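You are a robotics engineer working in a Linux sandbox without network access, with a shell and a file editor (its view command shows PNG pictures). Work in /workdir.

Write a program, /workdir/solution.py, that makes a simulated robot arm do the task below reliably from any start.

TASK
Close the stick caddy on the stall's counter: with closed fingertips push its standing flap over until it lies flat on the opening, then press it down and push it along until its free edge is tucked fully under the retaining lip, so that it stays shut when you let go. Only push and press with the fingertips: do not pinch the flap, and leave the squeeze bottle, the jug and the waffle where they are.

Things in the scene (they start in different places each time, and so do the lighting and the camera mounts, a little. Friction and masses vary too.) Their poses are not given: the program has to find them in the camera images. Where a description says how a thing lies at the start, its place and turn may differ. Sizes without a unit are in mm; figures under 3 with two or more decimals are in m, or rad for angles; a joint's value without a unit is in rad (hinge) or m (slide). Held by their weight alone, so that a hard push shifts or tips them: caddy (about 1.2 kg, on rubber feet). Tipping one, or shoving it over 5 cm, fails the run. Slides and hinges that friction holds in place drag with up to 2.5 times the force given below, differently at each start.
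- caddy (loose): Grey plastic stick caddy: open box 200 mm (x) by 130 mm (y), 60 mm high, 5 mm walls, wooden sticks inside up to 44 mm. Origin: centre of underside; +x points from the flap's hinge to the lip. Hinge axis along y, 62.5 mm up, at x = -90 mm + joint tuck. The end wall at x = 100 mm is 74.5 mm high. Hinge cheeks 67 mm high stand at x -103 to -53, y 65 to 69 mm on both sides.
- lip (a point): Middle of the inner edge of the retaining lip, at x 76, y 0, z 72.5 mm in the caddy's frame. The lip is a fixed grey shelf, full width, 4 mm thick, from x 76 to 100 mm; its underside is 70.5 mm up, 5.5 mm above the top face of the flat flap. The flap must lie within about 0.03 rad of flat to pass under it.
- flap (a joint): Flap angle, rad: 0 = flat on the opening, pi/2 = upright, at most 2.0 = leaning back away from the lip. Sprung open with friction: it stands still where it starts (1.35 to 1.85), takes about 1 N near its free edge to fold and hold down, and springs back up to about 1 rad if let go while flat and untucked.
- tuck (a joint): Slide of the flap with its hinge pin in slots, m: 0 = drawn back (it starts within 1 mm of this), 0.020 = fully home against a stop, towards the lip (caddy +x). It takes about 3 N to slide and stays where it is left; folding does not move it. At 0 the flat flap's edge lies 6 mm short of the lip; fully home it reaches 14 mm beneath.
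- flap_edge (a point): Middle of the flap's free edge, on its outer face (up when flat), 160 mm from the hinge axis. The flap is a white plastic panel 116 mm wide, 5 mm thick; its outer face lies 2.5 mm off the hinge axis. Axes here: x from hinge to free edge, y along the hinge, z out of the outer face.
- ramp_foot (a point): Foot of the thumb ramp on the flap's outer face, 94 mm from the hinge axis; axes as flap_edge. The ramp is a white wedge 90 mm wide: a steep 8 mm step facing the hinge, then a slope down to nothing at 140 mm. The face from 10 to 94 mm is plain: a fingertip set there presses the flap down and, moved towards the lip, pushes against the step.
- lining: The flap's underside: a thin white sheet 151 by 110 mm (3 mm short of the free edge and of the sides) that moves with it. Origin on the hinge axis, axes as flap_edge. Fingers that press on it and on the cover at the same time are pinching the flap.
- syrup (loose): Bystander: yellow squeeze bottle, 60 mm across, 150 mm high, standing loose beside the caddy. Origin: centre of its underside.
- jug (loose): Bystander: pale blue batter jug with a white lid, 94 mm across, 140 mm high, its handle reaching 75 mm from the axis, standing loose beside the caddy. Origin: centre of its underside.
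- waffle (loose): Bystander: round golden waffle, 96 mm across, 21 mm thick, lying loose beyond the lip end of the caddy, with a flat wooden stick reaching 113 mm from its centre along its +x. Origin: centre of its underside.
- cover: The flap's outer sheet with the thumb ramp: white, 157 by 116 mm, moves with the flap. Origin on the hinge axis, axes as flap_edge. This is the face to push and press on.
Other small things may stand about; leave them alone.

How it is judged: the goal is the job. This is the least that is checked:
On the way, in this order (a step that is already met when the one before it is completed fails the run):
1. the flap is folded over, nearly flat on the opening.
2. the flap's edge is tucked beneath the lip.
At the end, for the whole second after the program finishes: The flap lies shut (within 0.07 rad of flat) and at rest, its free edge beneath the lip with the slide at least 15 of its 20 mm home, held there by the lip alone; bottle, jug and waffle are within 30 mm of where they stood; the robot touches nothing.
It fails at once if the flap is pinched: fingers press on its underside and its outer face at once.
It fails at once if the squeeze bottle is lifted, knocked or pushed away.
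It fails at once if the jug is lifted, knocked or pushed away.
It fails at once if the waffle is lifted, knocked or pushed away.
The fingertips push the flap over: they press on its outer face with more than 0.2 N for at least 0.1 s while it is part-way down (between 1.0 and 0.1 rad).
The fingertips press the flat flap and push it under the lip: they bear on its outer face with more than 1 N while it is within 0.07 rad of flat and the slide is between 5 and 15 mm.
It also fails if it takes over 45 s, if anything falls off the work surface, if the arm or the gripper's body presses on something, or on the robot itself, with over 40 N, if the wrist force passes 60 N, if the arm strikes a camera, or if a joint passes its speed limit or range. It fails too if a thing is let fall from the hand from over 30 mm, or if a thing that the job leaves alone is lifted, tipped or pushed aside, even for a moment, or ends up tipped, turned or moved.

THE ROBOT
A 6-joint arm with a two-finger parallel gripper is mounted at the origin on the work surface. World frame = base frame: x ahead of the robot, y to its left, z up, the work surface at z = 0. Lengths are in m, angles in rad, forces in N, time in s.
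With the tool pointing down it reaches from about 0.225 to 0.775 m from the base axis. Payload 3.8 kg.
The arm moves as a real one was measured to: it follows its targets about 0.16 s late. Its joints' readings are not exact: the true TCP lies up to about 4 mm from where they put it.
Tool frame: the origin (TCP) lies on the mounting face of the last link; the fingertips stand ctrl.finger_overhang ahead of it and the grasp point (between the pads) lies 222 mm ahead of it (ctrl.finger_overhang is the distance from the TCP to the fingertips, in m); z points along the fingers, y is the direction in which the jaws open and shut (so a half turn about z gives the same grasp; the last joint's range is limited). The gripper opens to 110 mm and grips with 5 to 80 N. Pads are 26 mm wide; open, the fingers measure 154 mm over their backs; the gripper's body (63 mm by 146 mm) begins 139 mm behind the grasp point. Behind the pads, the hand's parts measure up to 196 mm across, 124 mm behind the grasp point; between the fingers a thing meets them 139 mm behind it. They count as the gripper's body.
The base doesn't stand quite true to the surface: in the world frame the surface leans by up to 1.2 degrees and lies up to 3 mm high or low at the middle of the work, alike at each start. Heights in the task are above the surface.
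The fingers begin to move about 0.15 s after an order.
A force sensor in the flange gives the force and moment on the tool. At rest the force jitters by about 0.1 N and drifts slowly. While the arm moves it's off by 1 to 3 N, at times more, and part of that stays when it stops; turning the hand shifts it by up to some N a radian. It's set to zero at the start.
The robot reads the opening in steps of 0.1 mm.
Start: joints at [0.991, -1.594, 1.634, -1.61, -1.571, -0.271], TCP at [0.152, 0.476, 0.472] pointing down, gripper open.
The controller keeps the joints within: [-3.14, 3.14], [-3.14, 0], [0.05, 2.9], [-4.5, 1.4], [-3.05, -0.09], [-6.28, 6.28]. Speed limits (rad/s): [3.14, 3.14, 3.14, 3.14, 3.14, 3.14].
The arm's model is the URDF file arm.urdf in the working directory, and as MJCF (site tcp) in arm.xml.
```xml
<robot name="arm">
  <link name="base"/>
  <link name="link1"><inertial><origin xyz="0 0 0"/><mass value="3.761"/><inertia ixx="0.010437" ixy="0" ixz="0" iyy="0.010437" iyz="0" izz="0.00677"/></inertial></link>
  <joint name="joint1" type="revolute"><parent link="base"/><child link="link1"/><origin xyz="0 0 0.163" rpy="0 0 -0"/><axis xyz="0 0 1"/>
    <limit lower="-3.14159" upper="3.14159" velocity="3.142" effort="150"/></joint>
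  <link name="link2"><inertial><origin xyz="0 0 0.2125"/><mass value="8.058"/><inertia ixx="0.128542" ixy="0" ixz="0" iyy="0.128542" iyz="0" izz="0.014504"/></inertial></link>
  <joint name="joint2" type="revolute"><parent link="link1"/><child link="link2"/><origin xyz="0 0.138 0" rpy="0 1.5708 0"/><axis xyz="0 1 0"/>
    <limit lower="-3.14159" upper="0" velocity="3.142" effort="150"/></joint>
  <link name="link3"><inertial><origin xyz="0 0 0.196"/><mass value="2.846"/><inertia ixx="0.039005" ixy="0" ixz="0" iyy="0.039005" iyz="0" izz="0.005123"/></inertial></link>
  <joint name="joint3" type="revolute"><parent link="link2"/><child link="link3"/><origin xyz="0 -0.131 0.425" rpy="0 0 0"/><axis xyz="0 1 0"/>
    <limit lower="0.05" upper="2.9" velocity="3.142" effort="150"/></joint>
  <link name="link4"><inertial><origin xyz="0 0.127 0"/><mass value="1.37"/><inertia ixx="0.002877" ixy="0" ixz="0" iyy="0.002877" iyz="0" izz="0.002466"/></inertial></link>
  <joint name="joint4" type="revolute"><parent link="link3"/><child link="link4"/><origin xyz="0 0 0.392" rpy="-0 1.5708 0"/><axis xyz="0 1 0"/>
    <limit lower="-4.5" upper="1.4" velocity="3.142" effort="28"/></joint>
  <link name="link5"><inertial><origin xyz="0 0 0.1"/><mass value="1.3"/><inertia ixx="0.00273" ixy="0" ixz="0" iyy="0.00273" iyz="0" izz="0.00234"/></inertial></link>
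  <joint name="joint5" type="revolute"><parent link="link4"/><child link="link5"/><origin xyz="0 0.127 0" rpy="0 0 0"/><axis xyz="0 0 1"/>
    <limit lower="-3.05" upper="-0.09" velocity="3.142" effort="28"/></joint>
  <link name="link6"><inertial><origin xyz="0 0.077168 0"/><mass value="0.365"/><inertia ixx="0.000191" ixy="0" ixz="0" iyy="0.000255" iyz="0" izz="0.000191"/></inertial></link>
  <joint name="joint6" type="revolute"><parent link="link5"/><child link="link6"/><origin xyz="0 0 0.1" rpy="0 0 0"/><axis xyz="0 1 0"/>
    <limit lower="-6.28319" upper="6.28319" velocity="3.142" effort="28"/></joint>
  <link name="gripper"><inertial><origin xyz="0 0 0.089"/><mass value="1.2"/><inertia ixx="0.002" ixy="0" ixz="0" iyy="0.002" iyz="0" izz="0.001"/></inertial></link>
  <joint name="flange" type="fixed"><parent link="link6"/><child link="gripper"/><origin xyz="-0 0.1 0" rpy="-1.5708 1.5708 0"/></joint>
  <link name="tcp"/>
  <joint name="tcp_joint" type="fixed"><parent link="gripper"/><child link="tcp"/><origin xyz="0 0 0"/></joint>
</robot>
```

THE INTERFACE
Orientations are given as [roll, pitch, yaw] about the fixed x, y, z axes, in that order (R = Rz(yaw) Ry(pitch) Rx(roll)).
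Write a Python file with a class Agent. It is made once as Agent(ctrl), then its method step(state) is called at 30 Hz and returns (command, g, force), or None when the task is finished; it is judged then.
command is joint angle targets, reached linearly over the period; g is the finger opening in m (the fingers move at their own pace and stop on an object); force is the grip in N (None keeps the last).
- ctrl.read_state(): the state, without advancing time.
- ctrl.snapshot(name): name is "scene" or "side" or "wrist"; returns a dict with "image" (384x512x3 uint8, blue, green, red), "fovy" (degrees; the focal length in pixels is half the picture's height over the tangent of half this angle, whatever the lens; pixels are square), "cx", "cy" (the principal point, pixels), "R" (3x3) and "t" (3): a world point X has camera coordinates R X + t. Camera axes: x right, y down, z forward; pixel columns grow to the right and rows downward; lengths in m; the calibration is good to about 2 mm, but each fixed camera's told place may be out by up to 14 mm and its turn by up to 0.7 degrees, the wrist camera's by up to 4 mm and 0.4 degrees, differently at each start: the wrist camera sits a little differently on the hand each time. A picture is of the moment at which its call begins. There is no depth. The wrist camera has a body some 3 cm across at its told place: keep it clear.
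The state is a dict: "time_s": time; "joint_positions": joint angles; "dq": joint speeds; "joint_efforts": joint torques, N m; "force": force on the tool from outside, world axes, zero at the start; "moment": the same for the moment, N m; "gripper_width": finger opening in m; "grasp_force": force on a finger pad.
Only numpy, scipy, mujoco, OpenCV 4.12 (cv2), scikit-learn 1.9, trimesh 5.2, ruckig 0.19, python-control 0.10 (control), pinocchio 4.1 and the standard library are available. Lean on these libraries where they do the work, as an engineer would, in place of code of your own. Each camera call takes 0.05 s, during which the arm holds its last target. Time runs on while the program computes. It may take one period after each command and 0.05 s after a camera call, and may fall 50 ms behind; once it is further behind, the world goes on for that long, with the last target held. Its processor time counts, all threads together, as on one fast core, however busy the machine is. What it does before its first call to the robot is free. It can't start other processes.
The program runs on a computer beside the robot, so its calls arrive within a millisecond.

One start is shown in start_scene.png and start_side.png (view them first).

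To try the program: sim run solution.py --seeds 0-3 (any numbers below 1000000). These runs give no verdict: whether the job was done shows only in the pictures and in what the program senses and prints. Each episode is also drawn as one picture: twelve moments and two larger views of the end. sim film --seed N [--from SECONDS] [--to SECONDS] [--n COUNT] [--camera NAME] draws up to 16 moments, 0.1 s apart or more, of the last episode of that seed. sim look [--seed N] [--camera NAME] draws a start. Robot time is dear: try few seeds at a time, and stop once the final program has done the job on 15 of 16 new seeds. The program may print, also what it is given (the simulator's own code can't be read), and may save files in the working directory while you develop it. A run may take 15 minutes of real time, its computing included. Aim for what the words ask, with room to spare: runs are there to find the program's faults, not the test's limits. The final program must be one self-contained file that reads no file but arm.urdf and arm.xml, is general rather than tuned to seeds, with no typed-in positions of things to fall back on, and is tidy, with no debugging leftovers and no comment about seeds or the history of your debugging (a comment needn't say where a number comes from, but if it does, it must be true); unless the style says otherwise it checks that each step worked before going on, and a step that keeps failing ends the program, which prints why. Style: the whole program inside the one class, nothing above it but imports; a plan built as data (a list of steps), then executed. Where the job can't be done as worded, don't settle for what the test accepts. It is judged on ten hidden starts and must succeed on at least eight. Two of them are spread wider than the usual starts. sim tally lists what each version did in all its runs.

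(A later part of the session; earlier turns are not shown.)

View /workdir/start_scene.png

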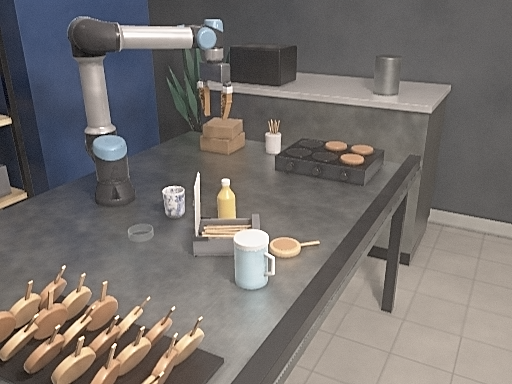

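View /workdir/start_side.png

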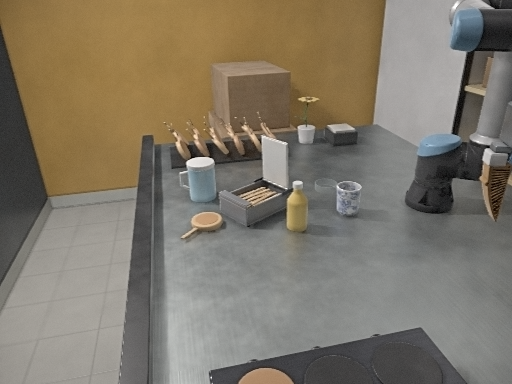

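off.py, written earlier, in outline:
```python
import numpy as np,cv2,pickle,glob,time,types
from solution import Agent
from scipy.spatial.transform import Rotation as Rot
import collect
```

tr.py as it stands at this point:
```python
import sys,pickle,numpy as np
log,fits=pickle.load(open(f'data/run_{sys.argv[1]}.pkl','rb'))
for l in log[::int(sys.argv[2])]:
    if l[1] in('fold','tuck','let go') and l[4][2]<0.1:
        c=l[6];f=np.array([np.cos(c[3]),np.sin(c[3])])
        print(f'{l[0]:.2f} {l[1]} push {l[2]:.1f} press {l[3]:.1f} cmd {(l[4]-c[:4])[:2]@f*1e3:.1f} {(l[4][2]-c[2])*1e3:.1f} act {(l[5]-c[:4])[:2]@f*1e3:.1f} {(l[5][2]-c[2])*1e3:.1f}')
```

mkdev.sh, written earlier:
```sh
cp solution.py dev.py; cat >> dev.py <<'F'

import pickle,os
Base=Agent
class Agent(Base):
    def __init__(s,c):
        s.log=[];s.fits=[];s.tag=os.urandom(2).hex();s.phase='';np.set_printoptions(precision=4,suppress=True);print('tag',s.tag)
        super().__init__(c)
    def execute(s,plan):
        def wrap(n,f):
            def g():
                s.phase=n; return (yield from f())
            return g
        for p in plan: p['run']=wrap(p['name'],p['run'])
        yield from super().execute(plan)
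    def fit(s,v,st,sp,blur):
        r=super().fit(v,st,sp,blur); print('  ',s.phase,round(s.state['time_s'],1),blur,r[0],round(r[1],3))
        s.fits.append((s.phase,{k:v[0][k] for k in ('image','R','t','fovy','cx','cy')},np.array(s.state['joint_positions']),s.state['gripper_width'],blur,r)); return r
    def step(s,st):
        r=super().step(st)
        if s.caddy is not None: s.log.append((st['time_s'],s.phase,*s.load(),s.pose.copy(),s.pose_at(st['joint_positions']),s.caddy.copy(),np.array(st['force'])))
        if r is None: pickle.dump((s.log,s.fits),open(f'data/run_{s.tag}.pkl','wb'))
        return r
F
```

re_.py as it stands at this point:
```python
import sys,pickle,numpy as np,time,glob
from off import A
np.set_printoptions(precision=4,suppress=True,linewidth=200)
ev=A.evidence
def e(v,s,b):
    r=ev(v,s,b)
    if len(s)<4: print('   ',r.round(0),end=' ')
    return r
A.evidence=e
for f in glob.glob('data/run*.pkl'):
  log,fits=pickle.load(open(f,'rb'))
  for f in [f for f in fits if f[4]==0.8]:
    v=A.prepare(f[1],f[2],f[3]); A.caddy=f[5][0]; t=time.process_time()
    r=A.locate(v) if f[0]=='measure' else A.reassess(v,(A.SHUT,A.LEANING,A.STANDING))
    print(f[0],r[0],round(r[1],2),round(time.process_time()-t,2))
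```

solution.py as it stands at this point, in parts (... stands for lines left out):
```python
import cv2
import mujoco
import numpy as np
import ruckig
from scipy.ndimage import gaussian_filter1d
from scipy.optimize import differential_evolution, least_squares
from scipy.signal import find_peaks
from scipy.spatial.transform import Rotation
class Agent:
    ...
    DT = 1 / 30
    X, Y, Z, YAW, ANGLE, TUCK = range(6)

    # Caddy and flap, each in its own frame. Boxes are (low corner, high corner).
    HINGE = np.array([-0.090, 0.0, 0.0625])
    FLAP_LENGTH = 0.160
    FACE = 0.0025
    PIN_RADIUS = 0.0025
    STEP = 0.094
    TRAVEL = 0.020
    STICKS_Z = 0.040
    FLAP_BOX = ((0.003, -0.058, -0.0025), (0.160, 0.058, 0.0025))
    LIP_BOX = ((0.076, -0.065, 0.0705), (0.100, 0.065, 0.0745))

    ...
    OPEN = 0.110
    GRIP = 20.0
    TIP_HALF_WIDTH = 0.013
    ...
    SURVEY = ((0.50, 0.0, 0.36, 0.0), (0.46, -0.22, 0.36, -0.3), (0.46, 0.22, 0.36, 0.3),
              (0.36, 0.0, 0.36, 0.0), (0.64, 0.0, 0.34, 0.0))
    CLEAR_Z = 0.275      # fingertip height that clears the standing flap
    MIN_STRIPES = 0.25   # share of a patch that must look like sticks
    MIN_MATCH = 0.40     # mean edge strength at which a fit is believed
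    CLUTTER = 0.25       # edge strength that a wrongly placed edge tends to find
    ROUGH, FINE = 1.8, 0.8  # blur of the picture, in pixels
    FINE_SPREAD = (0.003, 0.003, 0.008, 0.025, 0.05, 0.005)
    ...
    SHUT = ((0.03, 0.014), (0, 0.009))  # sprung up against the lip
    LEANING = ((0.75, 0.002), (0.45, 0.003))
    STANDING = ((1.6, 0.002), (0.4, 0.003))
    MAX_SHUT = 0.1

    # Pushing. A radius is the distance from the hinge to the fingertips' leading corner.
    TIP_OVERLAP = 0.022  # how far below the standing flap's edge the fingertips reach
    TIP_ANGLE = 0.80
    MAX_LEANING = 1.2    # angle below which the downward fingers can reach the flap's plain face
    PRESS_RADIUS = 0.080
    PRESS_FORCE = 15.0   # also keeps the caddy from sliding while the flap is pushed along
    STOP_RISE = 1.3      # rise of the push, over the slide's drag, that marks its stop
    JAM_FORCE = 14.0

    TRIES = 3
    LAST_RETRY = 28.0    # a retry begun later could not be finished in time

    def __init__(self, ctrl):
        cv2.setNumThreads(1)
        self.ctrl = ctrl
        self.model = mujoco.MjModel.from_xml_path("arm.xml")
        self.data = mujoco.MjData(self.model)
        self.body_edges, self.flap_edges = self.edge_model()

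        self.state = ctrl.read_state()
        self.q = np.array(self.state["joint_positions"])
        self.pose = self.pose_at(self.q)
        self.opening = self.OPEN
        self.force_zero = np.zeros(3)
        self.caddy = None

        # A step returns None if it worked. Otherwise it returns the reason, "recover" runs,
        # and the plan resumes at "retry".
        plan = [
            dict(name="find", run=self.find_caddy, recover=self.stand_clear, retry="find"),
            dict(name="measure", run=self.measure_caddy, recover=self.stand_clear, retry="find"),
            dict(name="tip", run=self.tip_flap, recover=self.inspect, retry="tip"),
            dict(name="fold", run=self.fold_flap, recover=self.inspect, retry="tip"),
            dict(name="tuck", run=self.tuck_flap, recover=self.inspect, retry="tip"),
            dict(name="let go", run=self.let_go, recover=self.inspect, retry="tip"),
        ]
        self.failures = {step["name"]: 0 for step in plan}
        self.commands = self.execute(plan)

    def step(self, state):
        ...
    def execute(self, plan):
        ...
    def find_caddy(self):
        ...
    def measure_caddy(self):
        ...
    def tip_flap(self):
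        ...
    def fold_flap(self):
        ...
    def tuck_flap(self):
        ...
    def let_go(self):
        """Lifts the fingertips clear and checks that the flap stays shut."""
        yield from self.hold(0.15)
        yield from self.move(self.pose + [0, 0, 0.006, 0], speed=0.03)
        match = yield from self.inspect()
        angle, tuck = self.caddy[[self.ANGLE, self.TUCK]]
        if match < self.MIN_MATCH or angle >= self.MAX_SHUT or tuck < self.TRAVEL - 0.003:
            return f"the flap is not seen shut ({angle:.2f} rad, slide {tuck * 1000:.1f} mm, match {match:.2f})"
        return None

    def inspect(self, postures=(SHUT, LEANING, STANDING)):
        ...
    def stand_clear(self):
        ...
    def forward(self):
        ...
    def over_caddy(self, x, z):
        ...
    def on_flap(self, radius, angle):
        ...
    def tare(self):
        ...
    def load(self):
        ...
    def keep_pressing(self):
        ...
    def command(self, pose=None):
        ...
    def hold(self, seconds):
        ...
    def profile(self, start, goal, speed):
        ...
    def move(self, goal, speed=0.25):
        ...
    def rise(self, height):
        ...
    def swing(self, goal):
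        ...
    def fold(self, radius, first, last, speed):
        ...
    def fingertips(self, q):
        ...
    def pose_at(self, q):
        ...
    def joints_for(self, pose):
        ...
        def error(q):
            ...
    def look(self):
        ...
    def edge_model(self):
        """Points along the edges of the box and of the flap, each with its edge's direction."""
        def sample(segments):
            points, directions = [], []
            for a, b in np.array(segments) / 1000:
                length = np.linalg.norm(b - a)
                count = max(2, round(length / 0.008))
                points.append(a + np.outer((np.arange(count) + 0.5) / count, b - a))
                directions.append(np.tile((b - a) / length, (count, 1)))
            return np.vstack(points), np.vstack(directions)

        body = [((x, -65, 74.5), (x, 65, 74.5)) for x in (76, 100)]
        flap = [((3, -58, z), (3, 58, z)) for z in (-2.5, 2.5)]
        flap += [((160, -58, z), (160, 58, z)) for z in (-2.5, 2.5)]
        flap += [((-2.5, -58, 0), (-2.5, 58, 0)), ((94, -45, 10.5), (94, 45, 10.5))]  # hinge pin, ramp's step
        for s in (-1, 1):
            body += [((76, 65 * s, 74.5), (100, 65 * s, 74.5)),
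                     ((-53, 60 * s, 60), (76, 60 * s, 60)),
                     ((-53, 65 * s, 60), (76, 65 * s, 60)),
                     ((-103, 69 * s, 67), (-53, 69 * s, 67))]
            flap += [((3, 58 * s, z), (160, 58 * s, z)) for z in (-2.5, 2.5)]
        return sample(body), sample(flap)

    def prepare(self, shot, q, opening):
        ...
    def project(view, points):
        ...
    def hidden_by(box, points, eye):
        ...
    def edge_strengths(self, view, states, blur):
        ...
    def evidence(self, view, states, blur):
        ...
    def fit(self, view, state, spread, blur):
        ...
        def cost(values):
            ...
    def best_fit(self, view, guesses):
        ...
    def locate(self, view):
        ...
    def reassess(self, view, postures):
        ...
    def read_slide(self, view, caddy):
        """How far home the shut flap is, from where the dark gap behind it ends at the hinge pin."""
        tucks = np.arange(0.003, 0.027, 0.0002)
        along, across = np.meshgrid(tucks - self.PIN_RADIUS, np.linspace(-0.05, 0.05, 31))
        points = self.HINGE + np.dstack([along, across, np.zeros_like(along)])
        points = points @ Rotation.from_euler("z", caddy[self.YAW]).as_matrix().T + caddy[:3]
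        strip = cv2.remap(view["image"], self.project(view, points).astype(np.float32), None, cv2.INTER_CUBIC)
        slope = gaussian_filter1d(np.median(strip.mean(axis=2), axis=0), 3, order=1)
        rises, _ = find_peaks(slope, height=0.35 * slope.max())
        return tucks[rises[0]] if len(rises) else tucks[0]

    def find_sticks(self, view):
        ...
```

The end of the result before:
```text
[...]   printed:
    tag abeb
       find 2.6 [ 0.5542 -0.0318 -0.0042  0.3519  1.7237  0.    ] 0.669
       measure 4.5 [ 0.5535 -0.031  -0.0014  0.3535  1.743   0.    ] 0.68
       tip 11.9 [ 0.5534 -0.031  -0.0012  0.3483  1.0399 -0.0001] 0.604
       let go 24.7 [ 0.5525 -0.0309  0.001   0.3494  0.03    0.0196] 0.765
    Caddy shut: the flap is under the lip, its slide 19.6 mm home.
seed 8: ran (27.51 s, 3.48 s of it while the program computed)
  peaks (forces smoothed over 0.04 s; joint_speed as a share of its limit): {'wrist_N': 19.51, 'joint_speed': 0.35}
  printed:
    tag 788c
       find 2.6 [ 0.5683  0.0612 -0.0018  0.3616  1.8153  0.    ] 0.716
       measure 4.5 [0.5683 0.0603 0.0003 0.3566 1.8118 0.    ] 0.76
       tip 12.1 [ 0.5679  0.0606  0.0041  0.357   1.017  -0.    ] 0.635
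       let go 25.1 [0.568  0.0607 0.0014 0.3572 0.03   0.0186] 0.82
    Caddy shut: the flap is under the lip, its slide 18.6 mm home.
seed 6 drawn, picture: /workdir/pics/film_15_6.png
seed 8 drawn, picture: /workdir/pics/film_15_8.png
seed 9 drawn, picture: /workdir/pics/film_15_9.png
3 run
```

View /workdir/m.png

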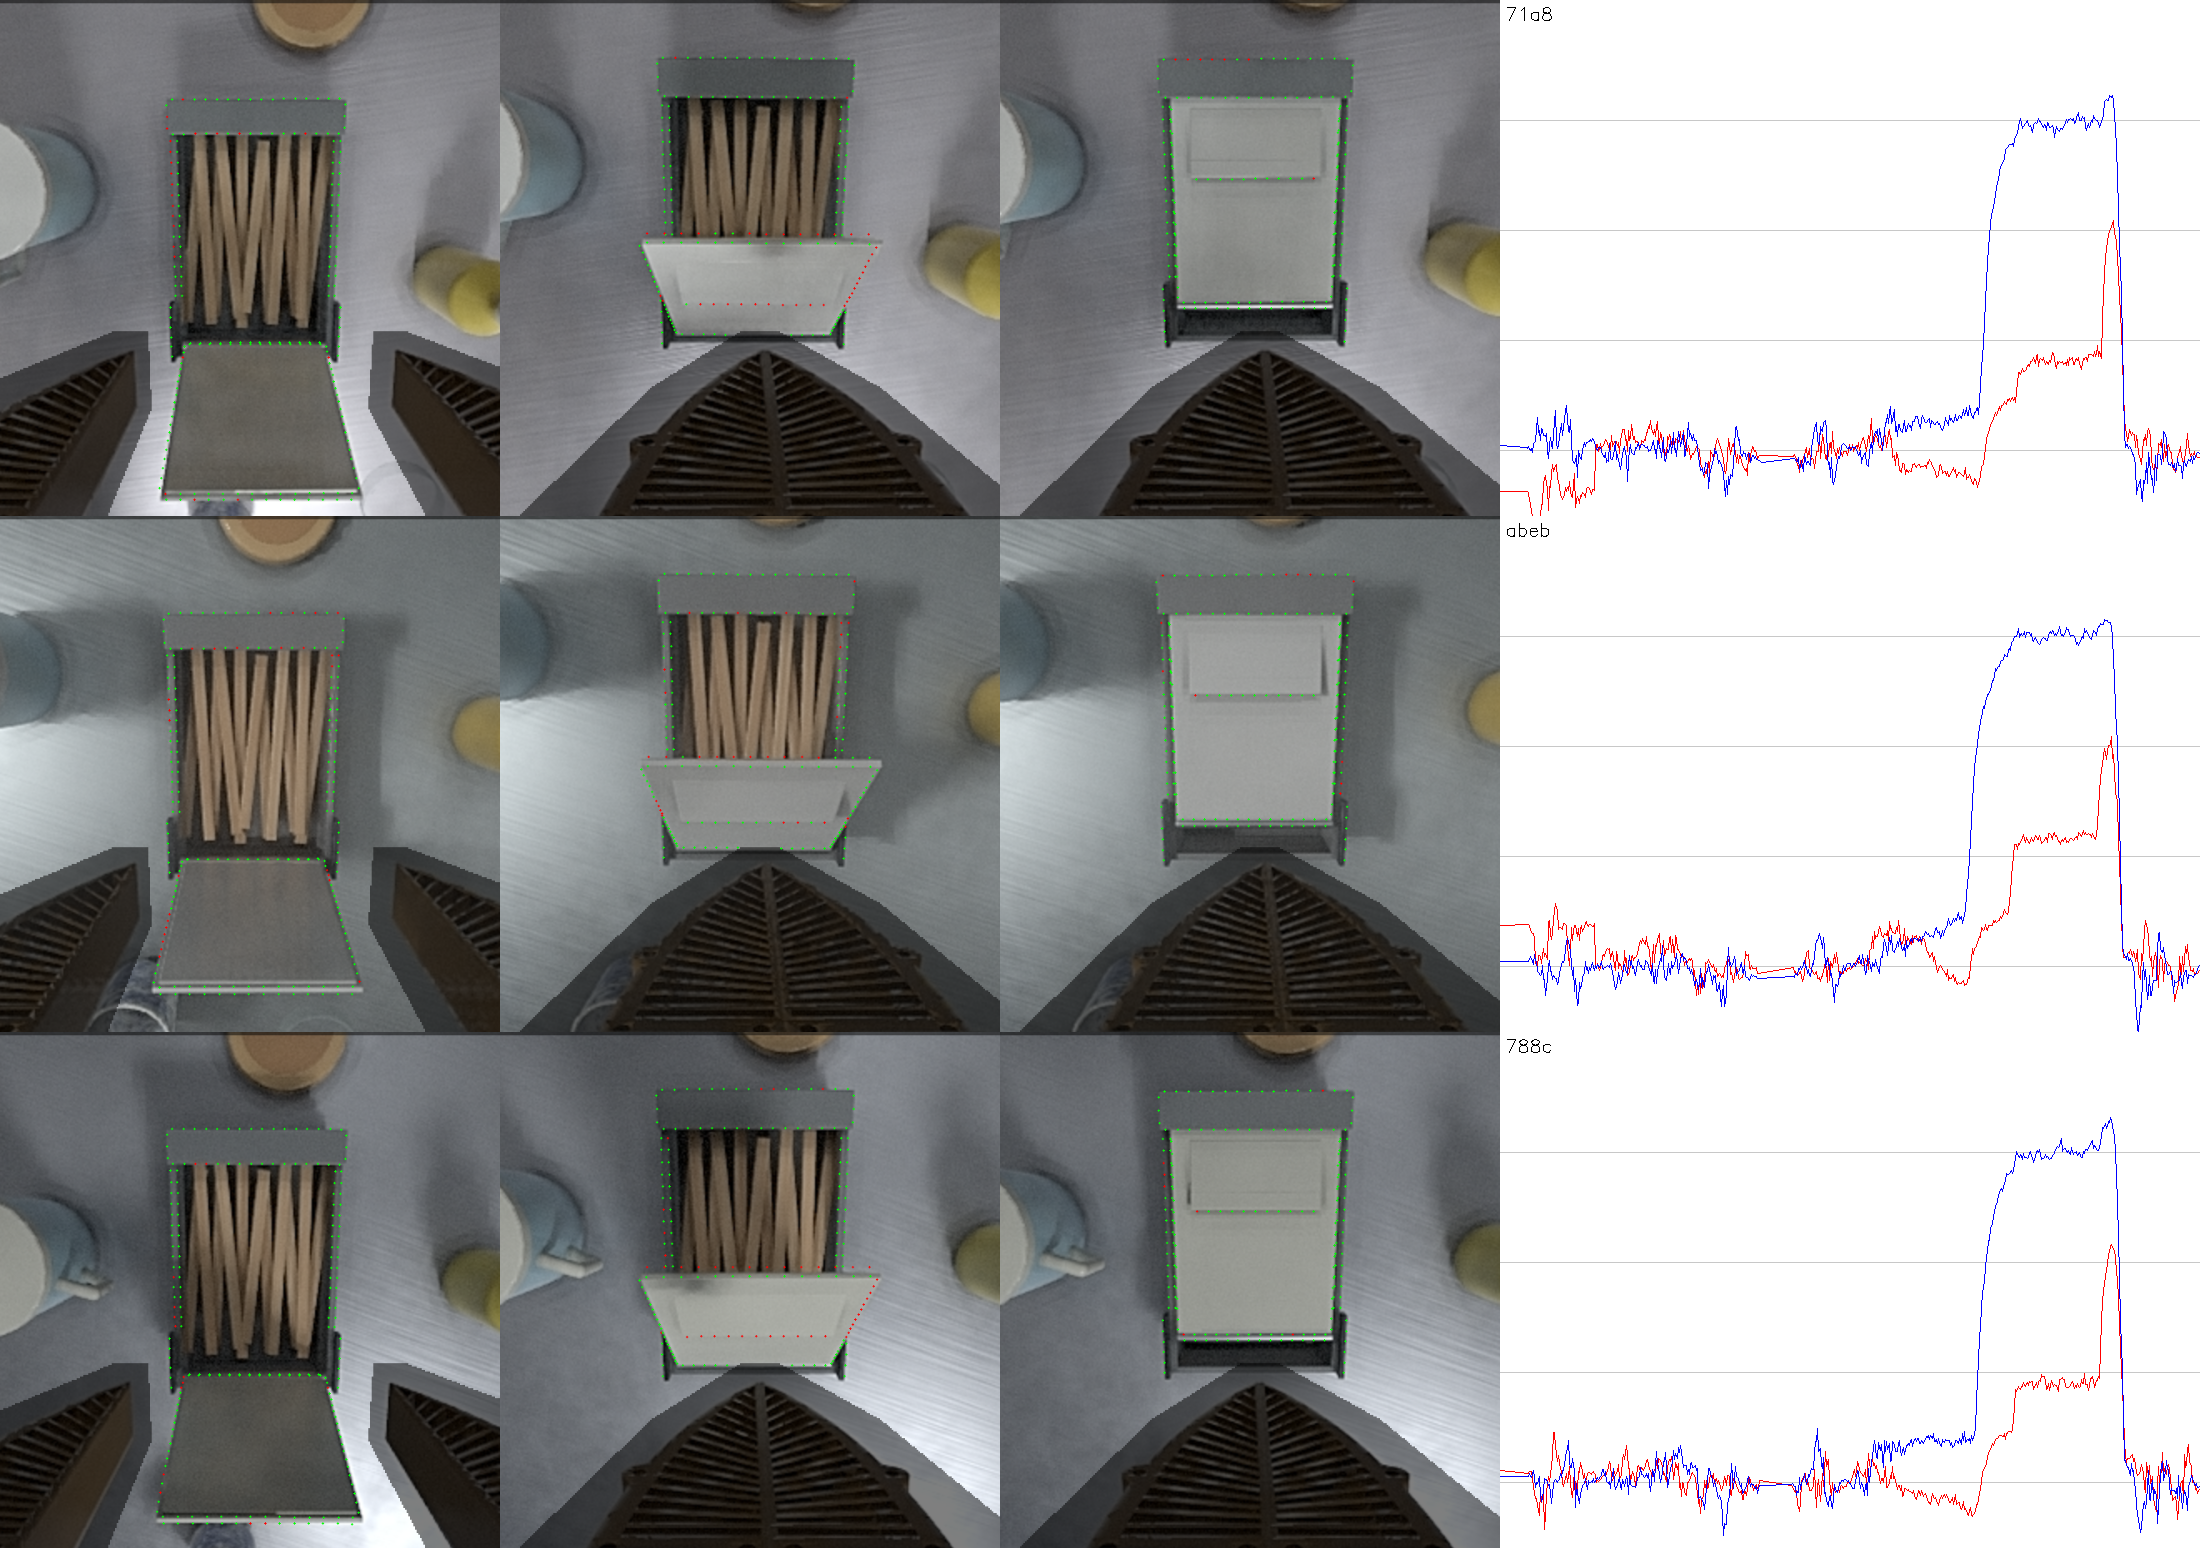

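```bash
cd /workdir; cat > prof.py <<'E'
import sys,pickle,numpy as np,cv2,glob
from off import A,Rot
out=[]
for fn in sorted(glob.glob('data/run*.pkl')):
  log,fits=pickle.load(open(fn,'rb'))
  f=[f for f in fits if f[4]==0.8 and f[0]=='let go'][0]
  v=A.prepare(f[1],f[2],f[3]); A.caddy=f[5][0]; s,m=A.reassess(v,(A.SHUT,))
  xs,ys=np.meshgrid(np.arange(.105,-.11,-.0002),np.arange(.075,.02,-.00025),indexing='ij')
  P=np.dstack([xs,ys,np.where(xs>.074,.0745,np.where(xs>0,.07,.0625))])@Rot.from_euler('z',s[3]).as_matrix().T+s[:3]
  im=cv2.remap(v['image'],A.project(v,P).astype(np.float32),None,cv2.INTER_CUBIC)
  for x in (100,76,24,-53,-67,-73,-95,-103):
        r=int((105-x)*5); cv2.line(im,(0,r),(30,r),(0,255,255));cv2.line(im,(190,r),(220,r),(0,255,255)); cv2.putText(im,str(x),(0,r),0,.45,(0,255,255))
  cv2.putText(im,f'{s[5]*1e3:.1f} z{s[2]*1e3:.1f}',(80,600),0,.6,(0,0,255)); out.append(im)
cv2.imwrite('m.png',np.hstack(out))
E
python prof.py
```

View /workdir/m.png

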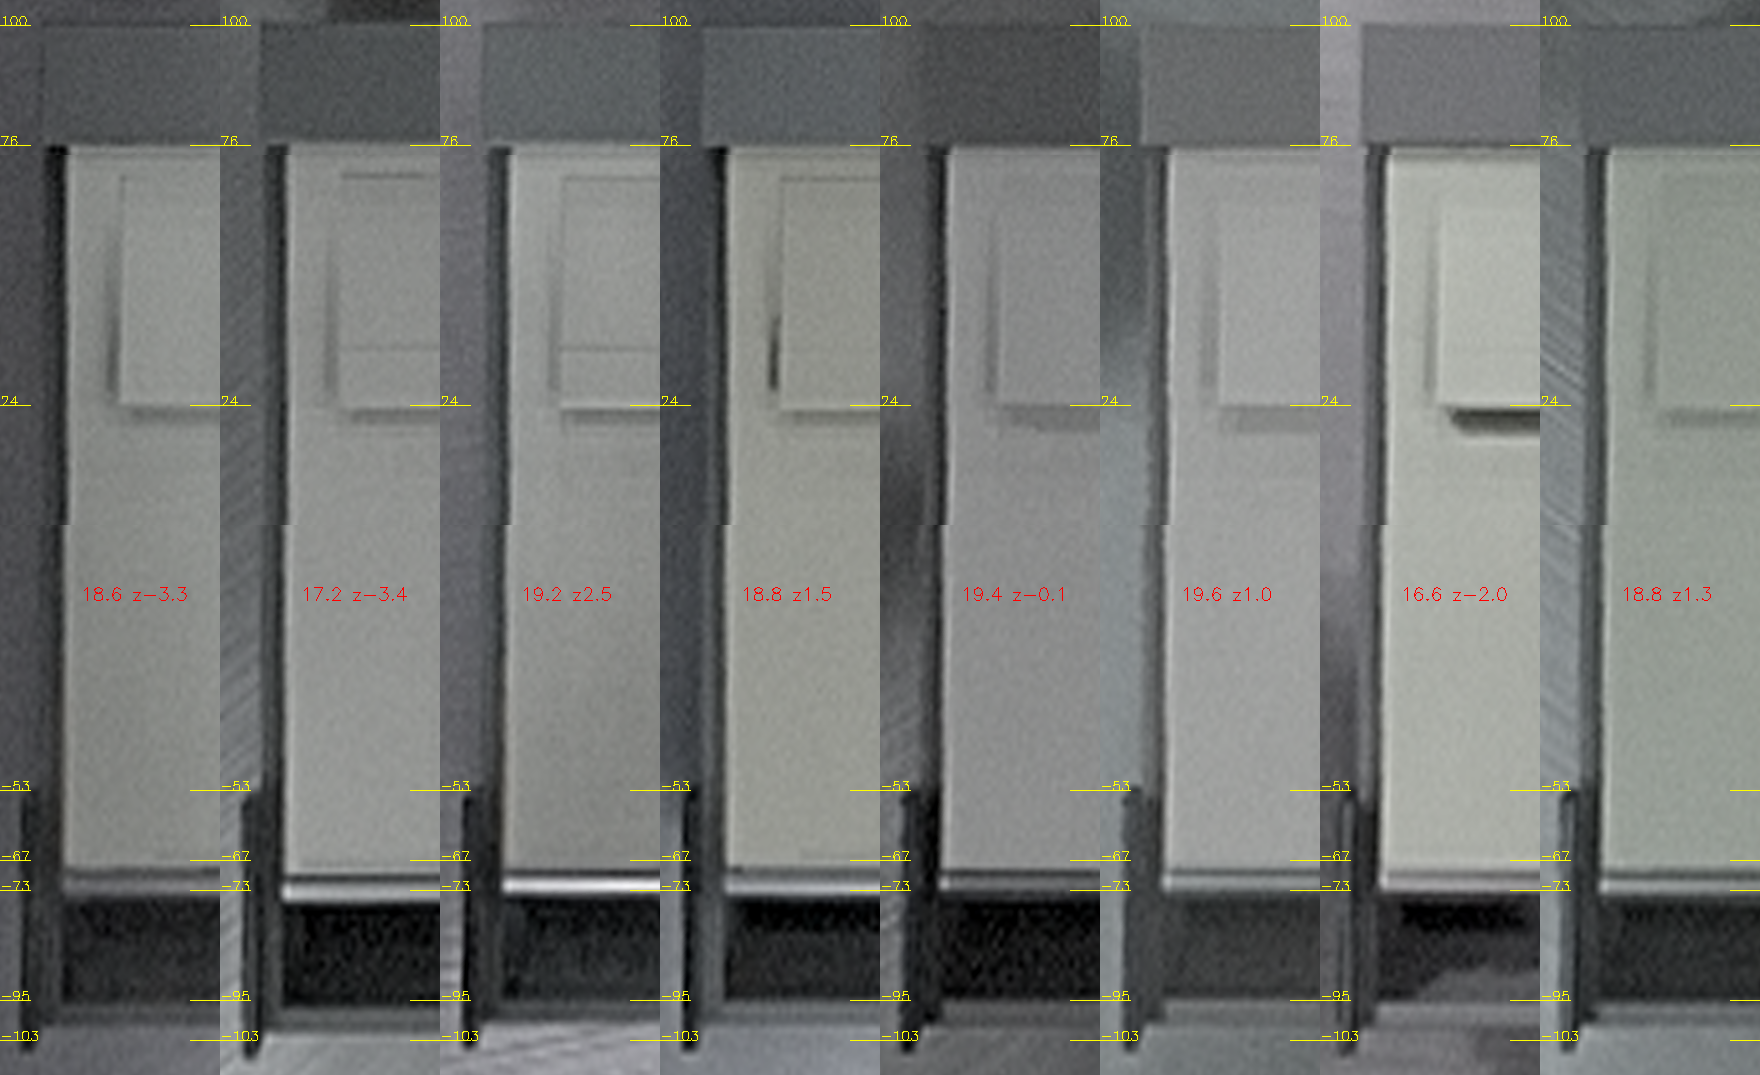

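```bash
cd /workdir; python - <<'E'
s=open('solution.py').read()
def rep(a,b):
    global s
    assert s.count(a)==1,a
    s=s.replace(a,b)
rep("PIN_RADIUS = 0.0025","PIN_RADIUS = 0.003")
rep("        slope = gaussian_filter1d(np.median(strip.mean(axis=2), axis=0), 3, order=1)\n","        brightness = np.percentile(strip.mean(axis=2), 10, axis=0)  # a low percentile passes over stick ends\n        slope = gaussian_filter1d(brightness, 3, order=1)\n")
rep('run=self.let_go, recover=self.inspect,','run=self.let_go, recover=self.stand_clear,')
rep("        match = yield from self.inspect()\n","        match = yield from self.inspect((self.SHUT, self.LEANING))\n")
rep("LAST_RETRY = 28.0 ","LAST_RETRY = 27.5 ")
open('solution.py','w').write(s)
E
OMP_NUM_THREADS=1 python re_.py | grep let
sh mkdev.sh; cp dev.py fault.py; cat >> fault.py <<'E'
Dev=Agent
class Agent(Dev):
    SURVEY=((0.44,0.25,0.36,0.6),)+Base.SURVEY[1:]
    def tuck_flap(s):
        if s.failures['let go']==0:
            yield from s.hold(2.7); return None
        return (yield from super().tuck_flap())
E
sim run fault.py --seeds 7 | tee out.txt; T=$(grep tag out.txt | awk '{print $2}'); python tr.py $T 8 | tail -26
```

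```text
    [108.  79.  76.] let go [0.568  0.0608 0.0015 0.357  0.03   0.019 ] 0.82 1.0
    [107.  72.  73.] let go [ 0.5789 -0.084   0.0025 -0.1325  0.03    0.0196] 0.82 1.01
    [97. 60. 60.] let go [ 0.5525 -0.0309  0.001   0.3491  0.03    0.0202] 0.77 1.02
    [101.  69.  70.] let go [0.5007 0.1157 0.0013 0.5585 0.03   0.019 ] 0.78 1.01
    [98. 69. 65.] let go [ 0.497  -0.1663 -0.002   0.1175  0.03    0.0172] 0.77 0.92
    [102.  64.  73.] let go [ 0.5942 -0.0864 -0.0034 -0.5665  0.03    0.0176] 0.79 0.99
    [101.  62.  67.] let go [ 0.594  -0.0859 -0.0027 -0.5687  0.03    0.0188] 0.78 0.89
    [101.  68.  68.] let go [ 0.5961 -0.0884  0.0008 -0.5666  0.03    0.0184] 0.79 1.06
    [103.  65.  77.] let go [ 0.5962 -0.0876 -0.004  -0.568   0.03    0.0182] 0.79 1.0
    [105.  69.  65.] let go [ 0.5871  0.0024 -0.0033 -0.485   0.03    0.019 ] 0.81 1.01
    [103.  72.  72.] let go [ 0.5389  0.042  -0.0001 -0.4755  0.03    0.018 ] 0.8 1.24
seed 7: ran (41.93 s, 3.77 s of it while the program computed)
  peaks (forces smoothed over 0.04 s; joint_speed as a share of its limit): {'wrist_N': 17.9, 'joint_speed': 0.35}
  printed:
    tag 5467
       find 2.1 [ 0.483   0.1277 -0.0001 -0.3169  1.498   0.    ] 0.667
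       measure 4.4 [ 0.4819  0.1316  0.0027 -0.3064  1.5058  0.    ] 0.771
       tip 11.1 [ 0.482   0.1317  0.0037 -0.3089  1.029   0.0013] 0.712
       let go 23.8 [ 0.4826  0.1314  0.0039 -0.3118  1.0192  0.0007] 0.738
    Step 'let go' failed: the flap is not seen shut (1.02 rad, slide 0.7 mm, match 0.74).
       let go 39.8 [ 0.4867  0.1305  0.0015 -0.3124  0.03    0.0172] 0.815
    Caddy shut: the flap is under the lip, its slide 17.2 mm home.
seed 7 drawn, picture: /workdir/pics/film_16_7.png
1 run
31.15 fold push 1.2 press 10.6 cmd -24.0 62.3 act -23.4 63.5
31.42 fold push 2.1 press 12.9 cmd -24.0 62.0 act -23.4 63.1
31.68 fold push 2.4 press 13.7 cmd -24.0 61.9 act -23.4 62.8
31.95 tuck push 3.8 press 14.5 cmd -22.7 61.8 act -23.3 62.7
32.22 tuck push 7.4 press 15.9 cmd -20.5 61.8 act -22.0 62.5
32.48 tuck push 7.5 press 15.3 cmd -18.4 61.9 act -19.9 62.5
32.75 tuck push 7.2 press 15.3 cmd -16.3 61.9 act -17.7 62.5
33.02 tuck push 7.5 press 15.0 cmd -14.1 61.9 act -15.6 62.5
33.28 tuck push 7.3 press 15.1 cmd -12.0 61.9 act -13.5 62.5
33.55 tuck push 7.1 press 14.8 cmd -9.9 61.9 act -11.3 62.5
33.82 tuck push 7.6 press 15.1 cmd -7.7 61.9 act -9.2 62.5
34.08 tuck push 7.3 press 15.1 cmd -5.6 61.9 act -7.1 62.5
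34.35 tuck push 7.2 press 15.0 cmd -3.5 61.9 act -4.9 62.5
34.62 tuck push 9.3 press 15.3 cmd -1.3 61.9 act -3.0 62.5
34.88 tuck push 8.9 press 14.5 cmd 0.8 61.9 act -0.9 62.5
35.15 tuck push 8.3 press 14.2 cmd 2.9 61.8 act 1.2 62.4
35.42 tuck push 8.3 press 14.3 cmd 5.1 61.7 act 3.4 62.3
35.68 tuck push 8.6 press 13.9 cmd 7.2 61.6 act 5.5 62.2
35.95 tuck push 8.4 press 13.8 cmd 9.3 61.4 act 7.6 62.1
36.22 tuck push 8.5 press 13.9 cmd 11.5 61.3 act 9.8 62.0
36.48 tuck push 8.2 press 13.7 cmd 13.6 61.2 act 11.9 61.8
36.75 tuck push 9.8 press 14.0 cmd 15.7 61.0 act 13.8 61.6
37.02 let go push 9.8 press 14.5 cmd 16.5 61.0 act 15.8 61.5
37.28 let go push 9.1 press 12.1 cmd 16.5 64.0 act 16.1 61.9
37.55 let go push 5.0 press 0.8 cmd 16.5 67.0 act 16.0 65.3
37.82 let go push 3.9 press -0.7 cmd 16.5 76.6 act 15.9 67.1
```

```bash
cd /workdir; python - <<'E'
s=open('solution.py').read()
def rep(a,b):
    global s
    assert s.count(a)==1,a
    s=s.replace(a,b)
rep("PRESS_FORCE = 15.0","PRESS_FORCE = 18.0")
rep("        flap = [((3, -58, z)","        body += [((x, -60, 60), (x, 60, 60)) for x in (-100, -95)]\n        flap = [((3, -58, z)")
open('solution.py','w').write(s)
E
OMP_NUM_THREADS=1 python re_.py; python prof.py
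```

View /workdir/m.png

```text
    [107.  42.] measure [0.5682 0.0602 0.0001 0.3565 1.8112 0.    ] 0.76 0.88
    [58. 80. 49.] tip [ 0.5682  0.0608  0.0035  0.3581  1.0169 -0.0006] 0.65 1.38
    [119.  72.  82.] let go [0.5681 0.0607 0.0012 0.3584 0.03   0.019 ] 0.82 1.32
    [102.  40.] measure [ 0.5793 -0.0848  0.0002 -0.1309  1.8438  0.    ] 0.73 0.81
    [63. 85. 57.] tip [ 0.5792 -0.084   0.0014 -0.1326  1.0138 -0.0014] 0.67 1.34
    [117.  81.  79.] let go [ 0.5788 -0.0839  0.0028 -0.134   0.03    0.0198] 0.82 1.41
    [90. 34.] measure [ 0.5535 -0.031  -0.0014  0.3535  1.743   0.    ] 0.68 0.77
    [52. 75. 46.] tip [ 0.5534 -0.0311 -0.0008  0.3484  1.0404  0.    ] 0.62 1.38
    [105.  67.  67.] let go [ 0.5523 -0.0309  0.0017  0.3483  0.03    0.0204] 0.76 1.41
    [101.  52.] measure [ 0.4819  0.1317  0.0026 -0.3062  1.5064  0.    ] 0.77 0.71
    [64. 97. 60.] tip [ 0.4824  0.1315  0.0027 -0.3106  1.028   0.0006] 0.72 1.53
    [ 63. 100.  62.] let go [ 0.483   0.1313  0.0024 -0.3118  1.0167 -0.0003] 0.73 1.37
    [118.  94.  84.] let go [ 0.4863  0.131   0.0037 -0.3107  0.03    0.0182] 0.81 1.42
    [85. 44.] measure [0.5008 0.1153 0.0008 0.5549 1.5279 0.    ] 0.69 0.84
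    [47. 71. 47.] tip [0.5008 0.1153 0.002  0.5578 1.0186 0.    ] 0.6 1.5
    [110.  76.  77.] let go [0.5007 0.1157 0.0016 0.5592 0.03   0.0192] 0.78 1.47
    [87. 42.] measure [ 0.4963 -0.1667 -0.0014  0.1155  1.4099  0.    ] 0.7 0.95
    [57. 90. 54.] tip [ 0.4971 -0.1664 -0.0018  0.1137  1.0255 -0.0012] 0.69 1.41
    [106.  78.  66.] let go [ 0.4966 -0.1662 -0.0006  0.1082  0.03    0.018 ] 0.76 1.36
    [91. 42.] measure [ 0.5922 -0.0861 -0.002  -0.5544  1.7501  0.    ] 0.68 0.69
    [64. 86. 55.] tip [ 0.5917 -0.0864 -0.0011 -0.5548  1.0309  0.0003] 0.67 1.5
    [117.  86.  86.] let go [ 0.5939 -0.0859 -0.0013 -0.5639  0.03    0.0186] 0.8 1.48
    [118.  78.  91.] let go [ 0.5939 -0.0859 -0.0018 -0.5676  0.03    0.019 ] 0.79 1.39
    [113.  80.  78.] let go [ 0.596  -0.0882  0.0016 -0.5669  0.03    0.0186] 0.79 1.42
    [120.  81.  92.] let go [ 0.5959 -0.0873 -0.0016 -0.5674  0.03    0.0192] 0.8 1.49
    [91. 36.] measure [ 0.5865  0.0021 -0.0028 -0.4773  1.6588  0.    ] 0.68 0.83
    [54. 76. 51.] tip [ 0.5874  0.0023 -0.0015 -0.4881  0.9984 -0.0008] 0.63 1.45
    [115.  82.  82.] let go [ 0.587   0.0024 -0.0033 -0.4852  0.03    0.019 ] 0.8 1.55
    [96. 39.] measure [ 0.5394  0.0413 -0.0045 -0.4715  1.6566  0.    ] 0.71 0.94
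    [43. 68. 43.] tip [ 0.5395  0.0417 -0.0028 -0.4798  1.0313 -0.0014] 0.59 1.68
    [111.  77.  76.] let go [ 0.5387  0.042   0.0005 -0.4748  0.03    0.02  ] 0.79 1.62
```

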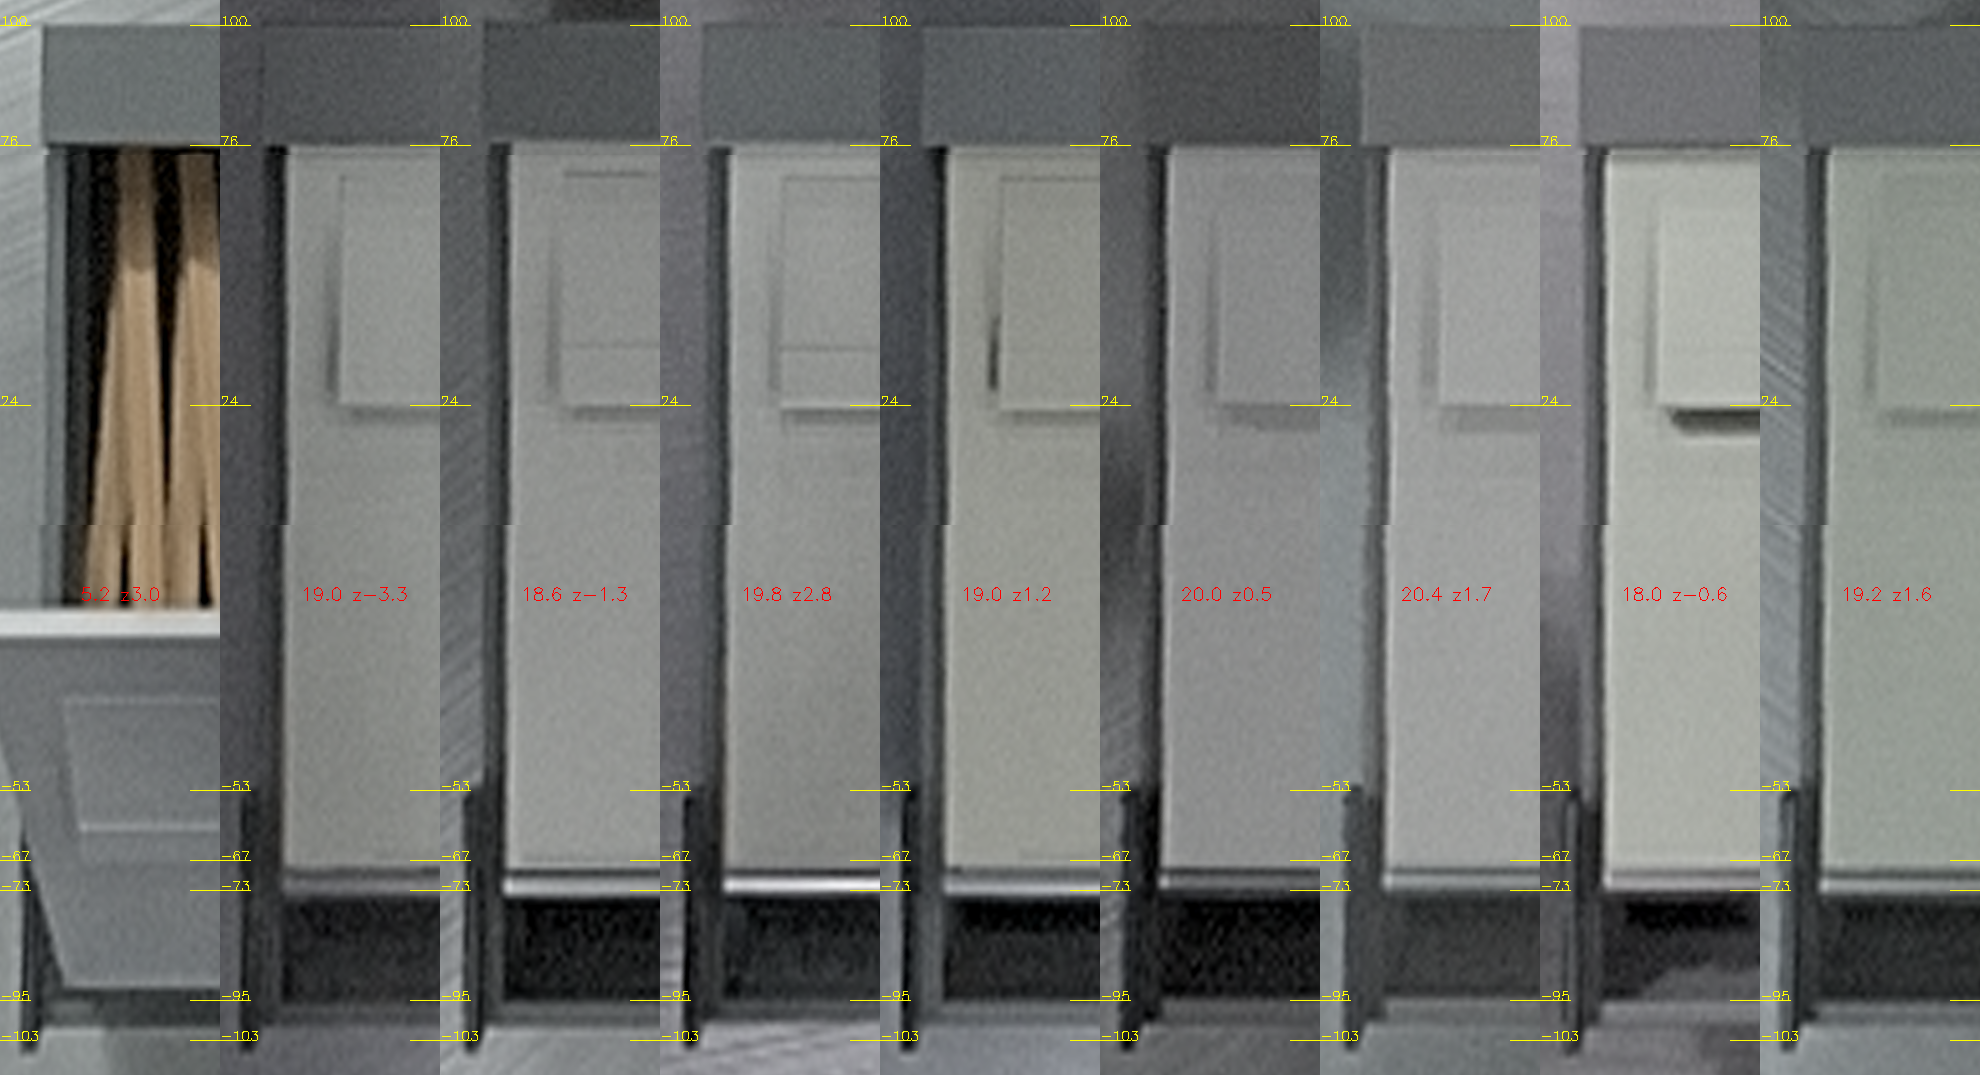

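```bash
cd /workdir; sed -i 's/((-2.5, -58, 0), (-2.5, 58, 0))/((-3, -58, 0), (-3, 58, 0))/' solution.py; OMP_NUM_THREADS=1 python re_.py | grep let | awk '{print $(NF-2),$(NF-3)}' | xargs; sim run solution.py --seeds 5100-5107 | tee f1.txt
cat > ends.py <<'E'
import sys,re,cv2,numpy as np
F=re.findall(r'picture: (\S+)',open(sys.argv[1]).read());o=[]
for f in F:
    im=cv2.imread(f); o.append(np.hstack([im[:225,:300],im[450:675,900:],cv2.resize(im[675:,:600],(300,225))]))
cv2.imwrite('m.png',np.vstack([np.hstack(o[i:i+2]) for i in range(0,len(o),2)]))
E
python ends.py f1.txt
```

View /workdir/m.png

```text
0.0188] 0.03 ] 0.019 0.0204] 0.03 -0.0003] 1.0177 0.0184] 0.03 0.0192] 0.03 0.0182] 0.03 0.0186] 0.03 ] 0.019 0.0186] 0.03 ] 0.019 ] 0.019 0.0182] 0.03
seed 5100: ran (28.06 s, 3.79 s of it while the program computed)
  peaks (forces smoothed over 0.04 s; joint_speed as a share of its limit): {'wrist_N': 22.6, 'joint_speed': 0.35}
  printed:
    Caddy shut: the flap is under the lip, its slide 19.2 mm home.
seed 5101: ran (26.82 s, 3.39 s of it while the program computed)
  peaks (forces smoothed over 0.04 s; joint_speed as a share of its limit): {'wrist_N': 23.29, 'joint_speed': 0.35}
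  printed:
    Caddy shut: the flap is under the lip, its slide 18.4 mm home.
seed 5102: ran (26.67 s, 3.54 s of it while the program computed)
  peaks (forces smoothed over 0.04 s; joint_speed as a share of its limit): {'wrist_N': 22.52, 'joint_speed': 0.35}
  printed:
    Caddy shut: the flap is under the lip, its slide 19.0 mm home.
seed 5103: ran (26.73 s, 3.3 s of it while the program computed)
  peaks (forces smoothed over 0.04 s; joint_speed as a share of its limit): {'wrist_N': 21.99, 'joint_speed': 0.45}
  printed:
    Caddy shut: the flap is under the lip, its slide 18.2 mm home.
seed 5104: ran (27.02 s, 3.59 s of it while the program computed)
  peaks (forces smoothed over 0.04 s; joint_speed as a share of its limit): {'wrist_N': 22.91, 'joint_speed': 0.35}
  printed:
    Caddy shut: the flap is under the lip, its slide 18.8 mm home.
seed 5105: ran (27.3 s, 3.63 s of it while the program computed)
  peaks (forces smoothed over 0.04 s; joint_speed as a share of its limit): {'wrist_N': 21.18, 'joint_speed': 0.35}
  printed:
    Caddy shut: the flap is under the lip, its slide 21.8 mm home.
seed 5106: ran (26.8 s, 3.8 s of it while the program computed)
  peaks (forces smoothed over 0.04 s; joint_speed as a share of its limit): {'wrist_N': 22.43, 'joint_speed': 0.35}
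  printed:
    Caddy shut: the flap is under the lip, its slide 21.2 mm home.
seed 5107: ran (40.23 s, 4.55 s of it while the program computed)
  peaks (forces smoothed over 0.04 s; joint_speed as a share of its limit): {'wrist_N': 22.09, 'joint_speed': 0.35}
  printed:
    Step 'let go' failed: the flap is not seen shut (0.03 rad, slide 14.8 mm, match 0.78).
    Caddy shut: the flap is under the lip, its slide 19.0 mm home.
seed 5100 drawn, picture: /workdir/pics/film_24_5100.png
seed 5101 drawn, picture: /workdir/pics/film_24_5101.png
seed 5102 drawn, picture: /workdir/pics/film_24_5102.png
seed 5103 drawn, picture: /workdir/pics/film_24_5103.png
seed 5104 drawn, picture: /workdir/pics/film_24_5104.png
seed 5105 drawn, picture: /workdir/pics/film_24_5105.png
seed 5106 drawn, picture: /workdir/pics/film_24_5106.png
seed 5107 drawn, picture: /workdir/pics/film_24_5107.png
8 run
```

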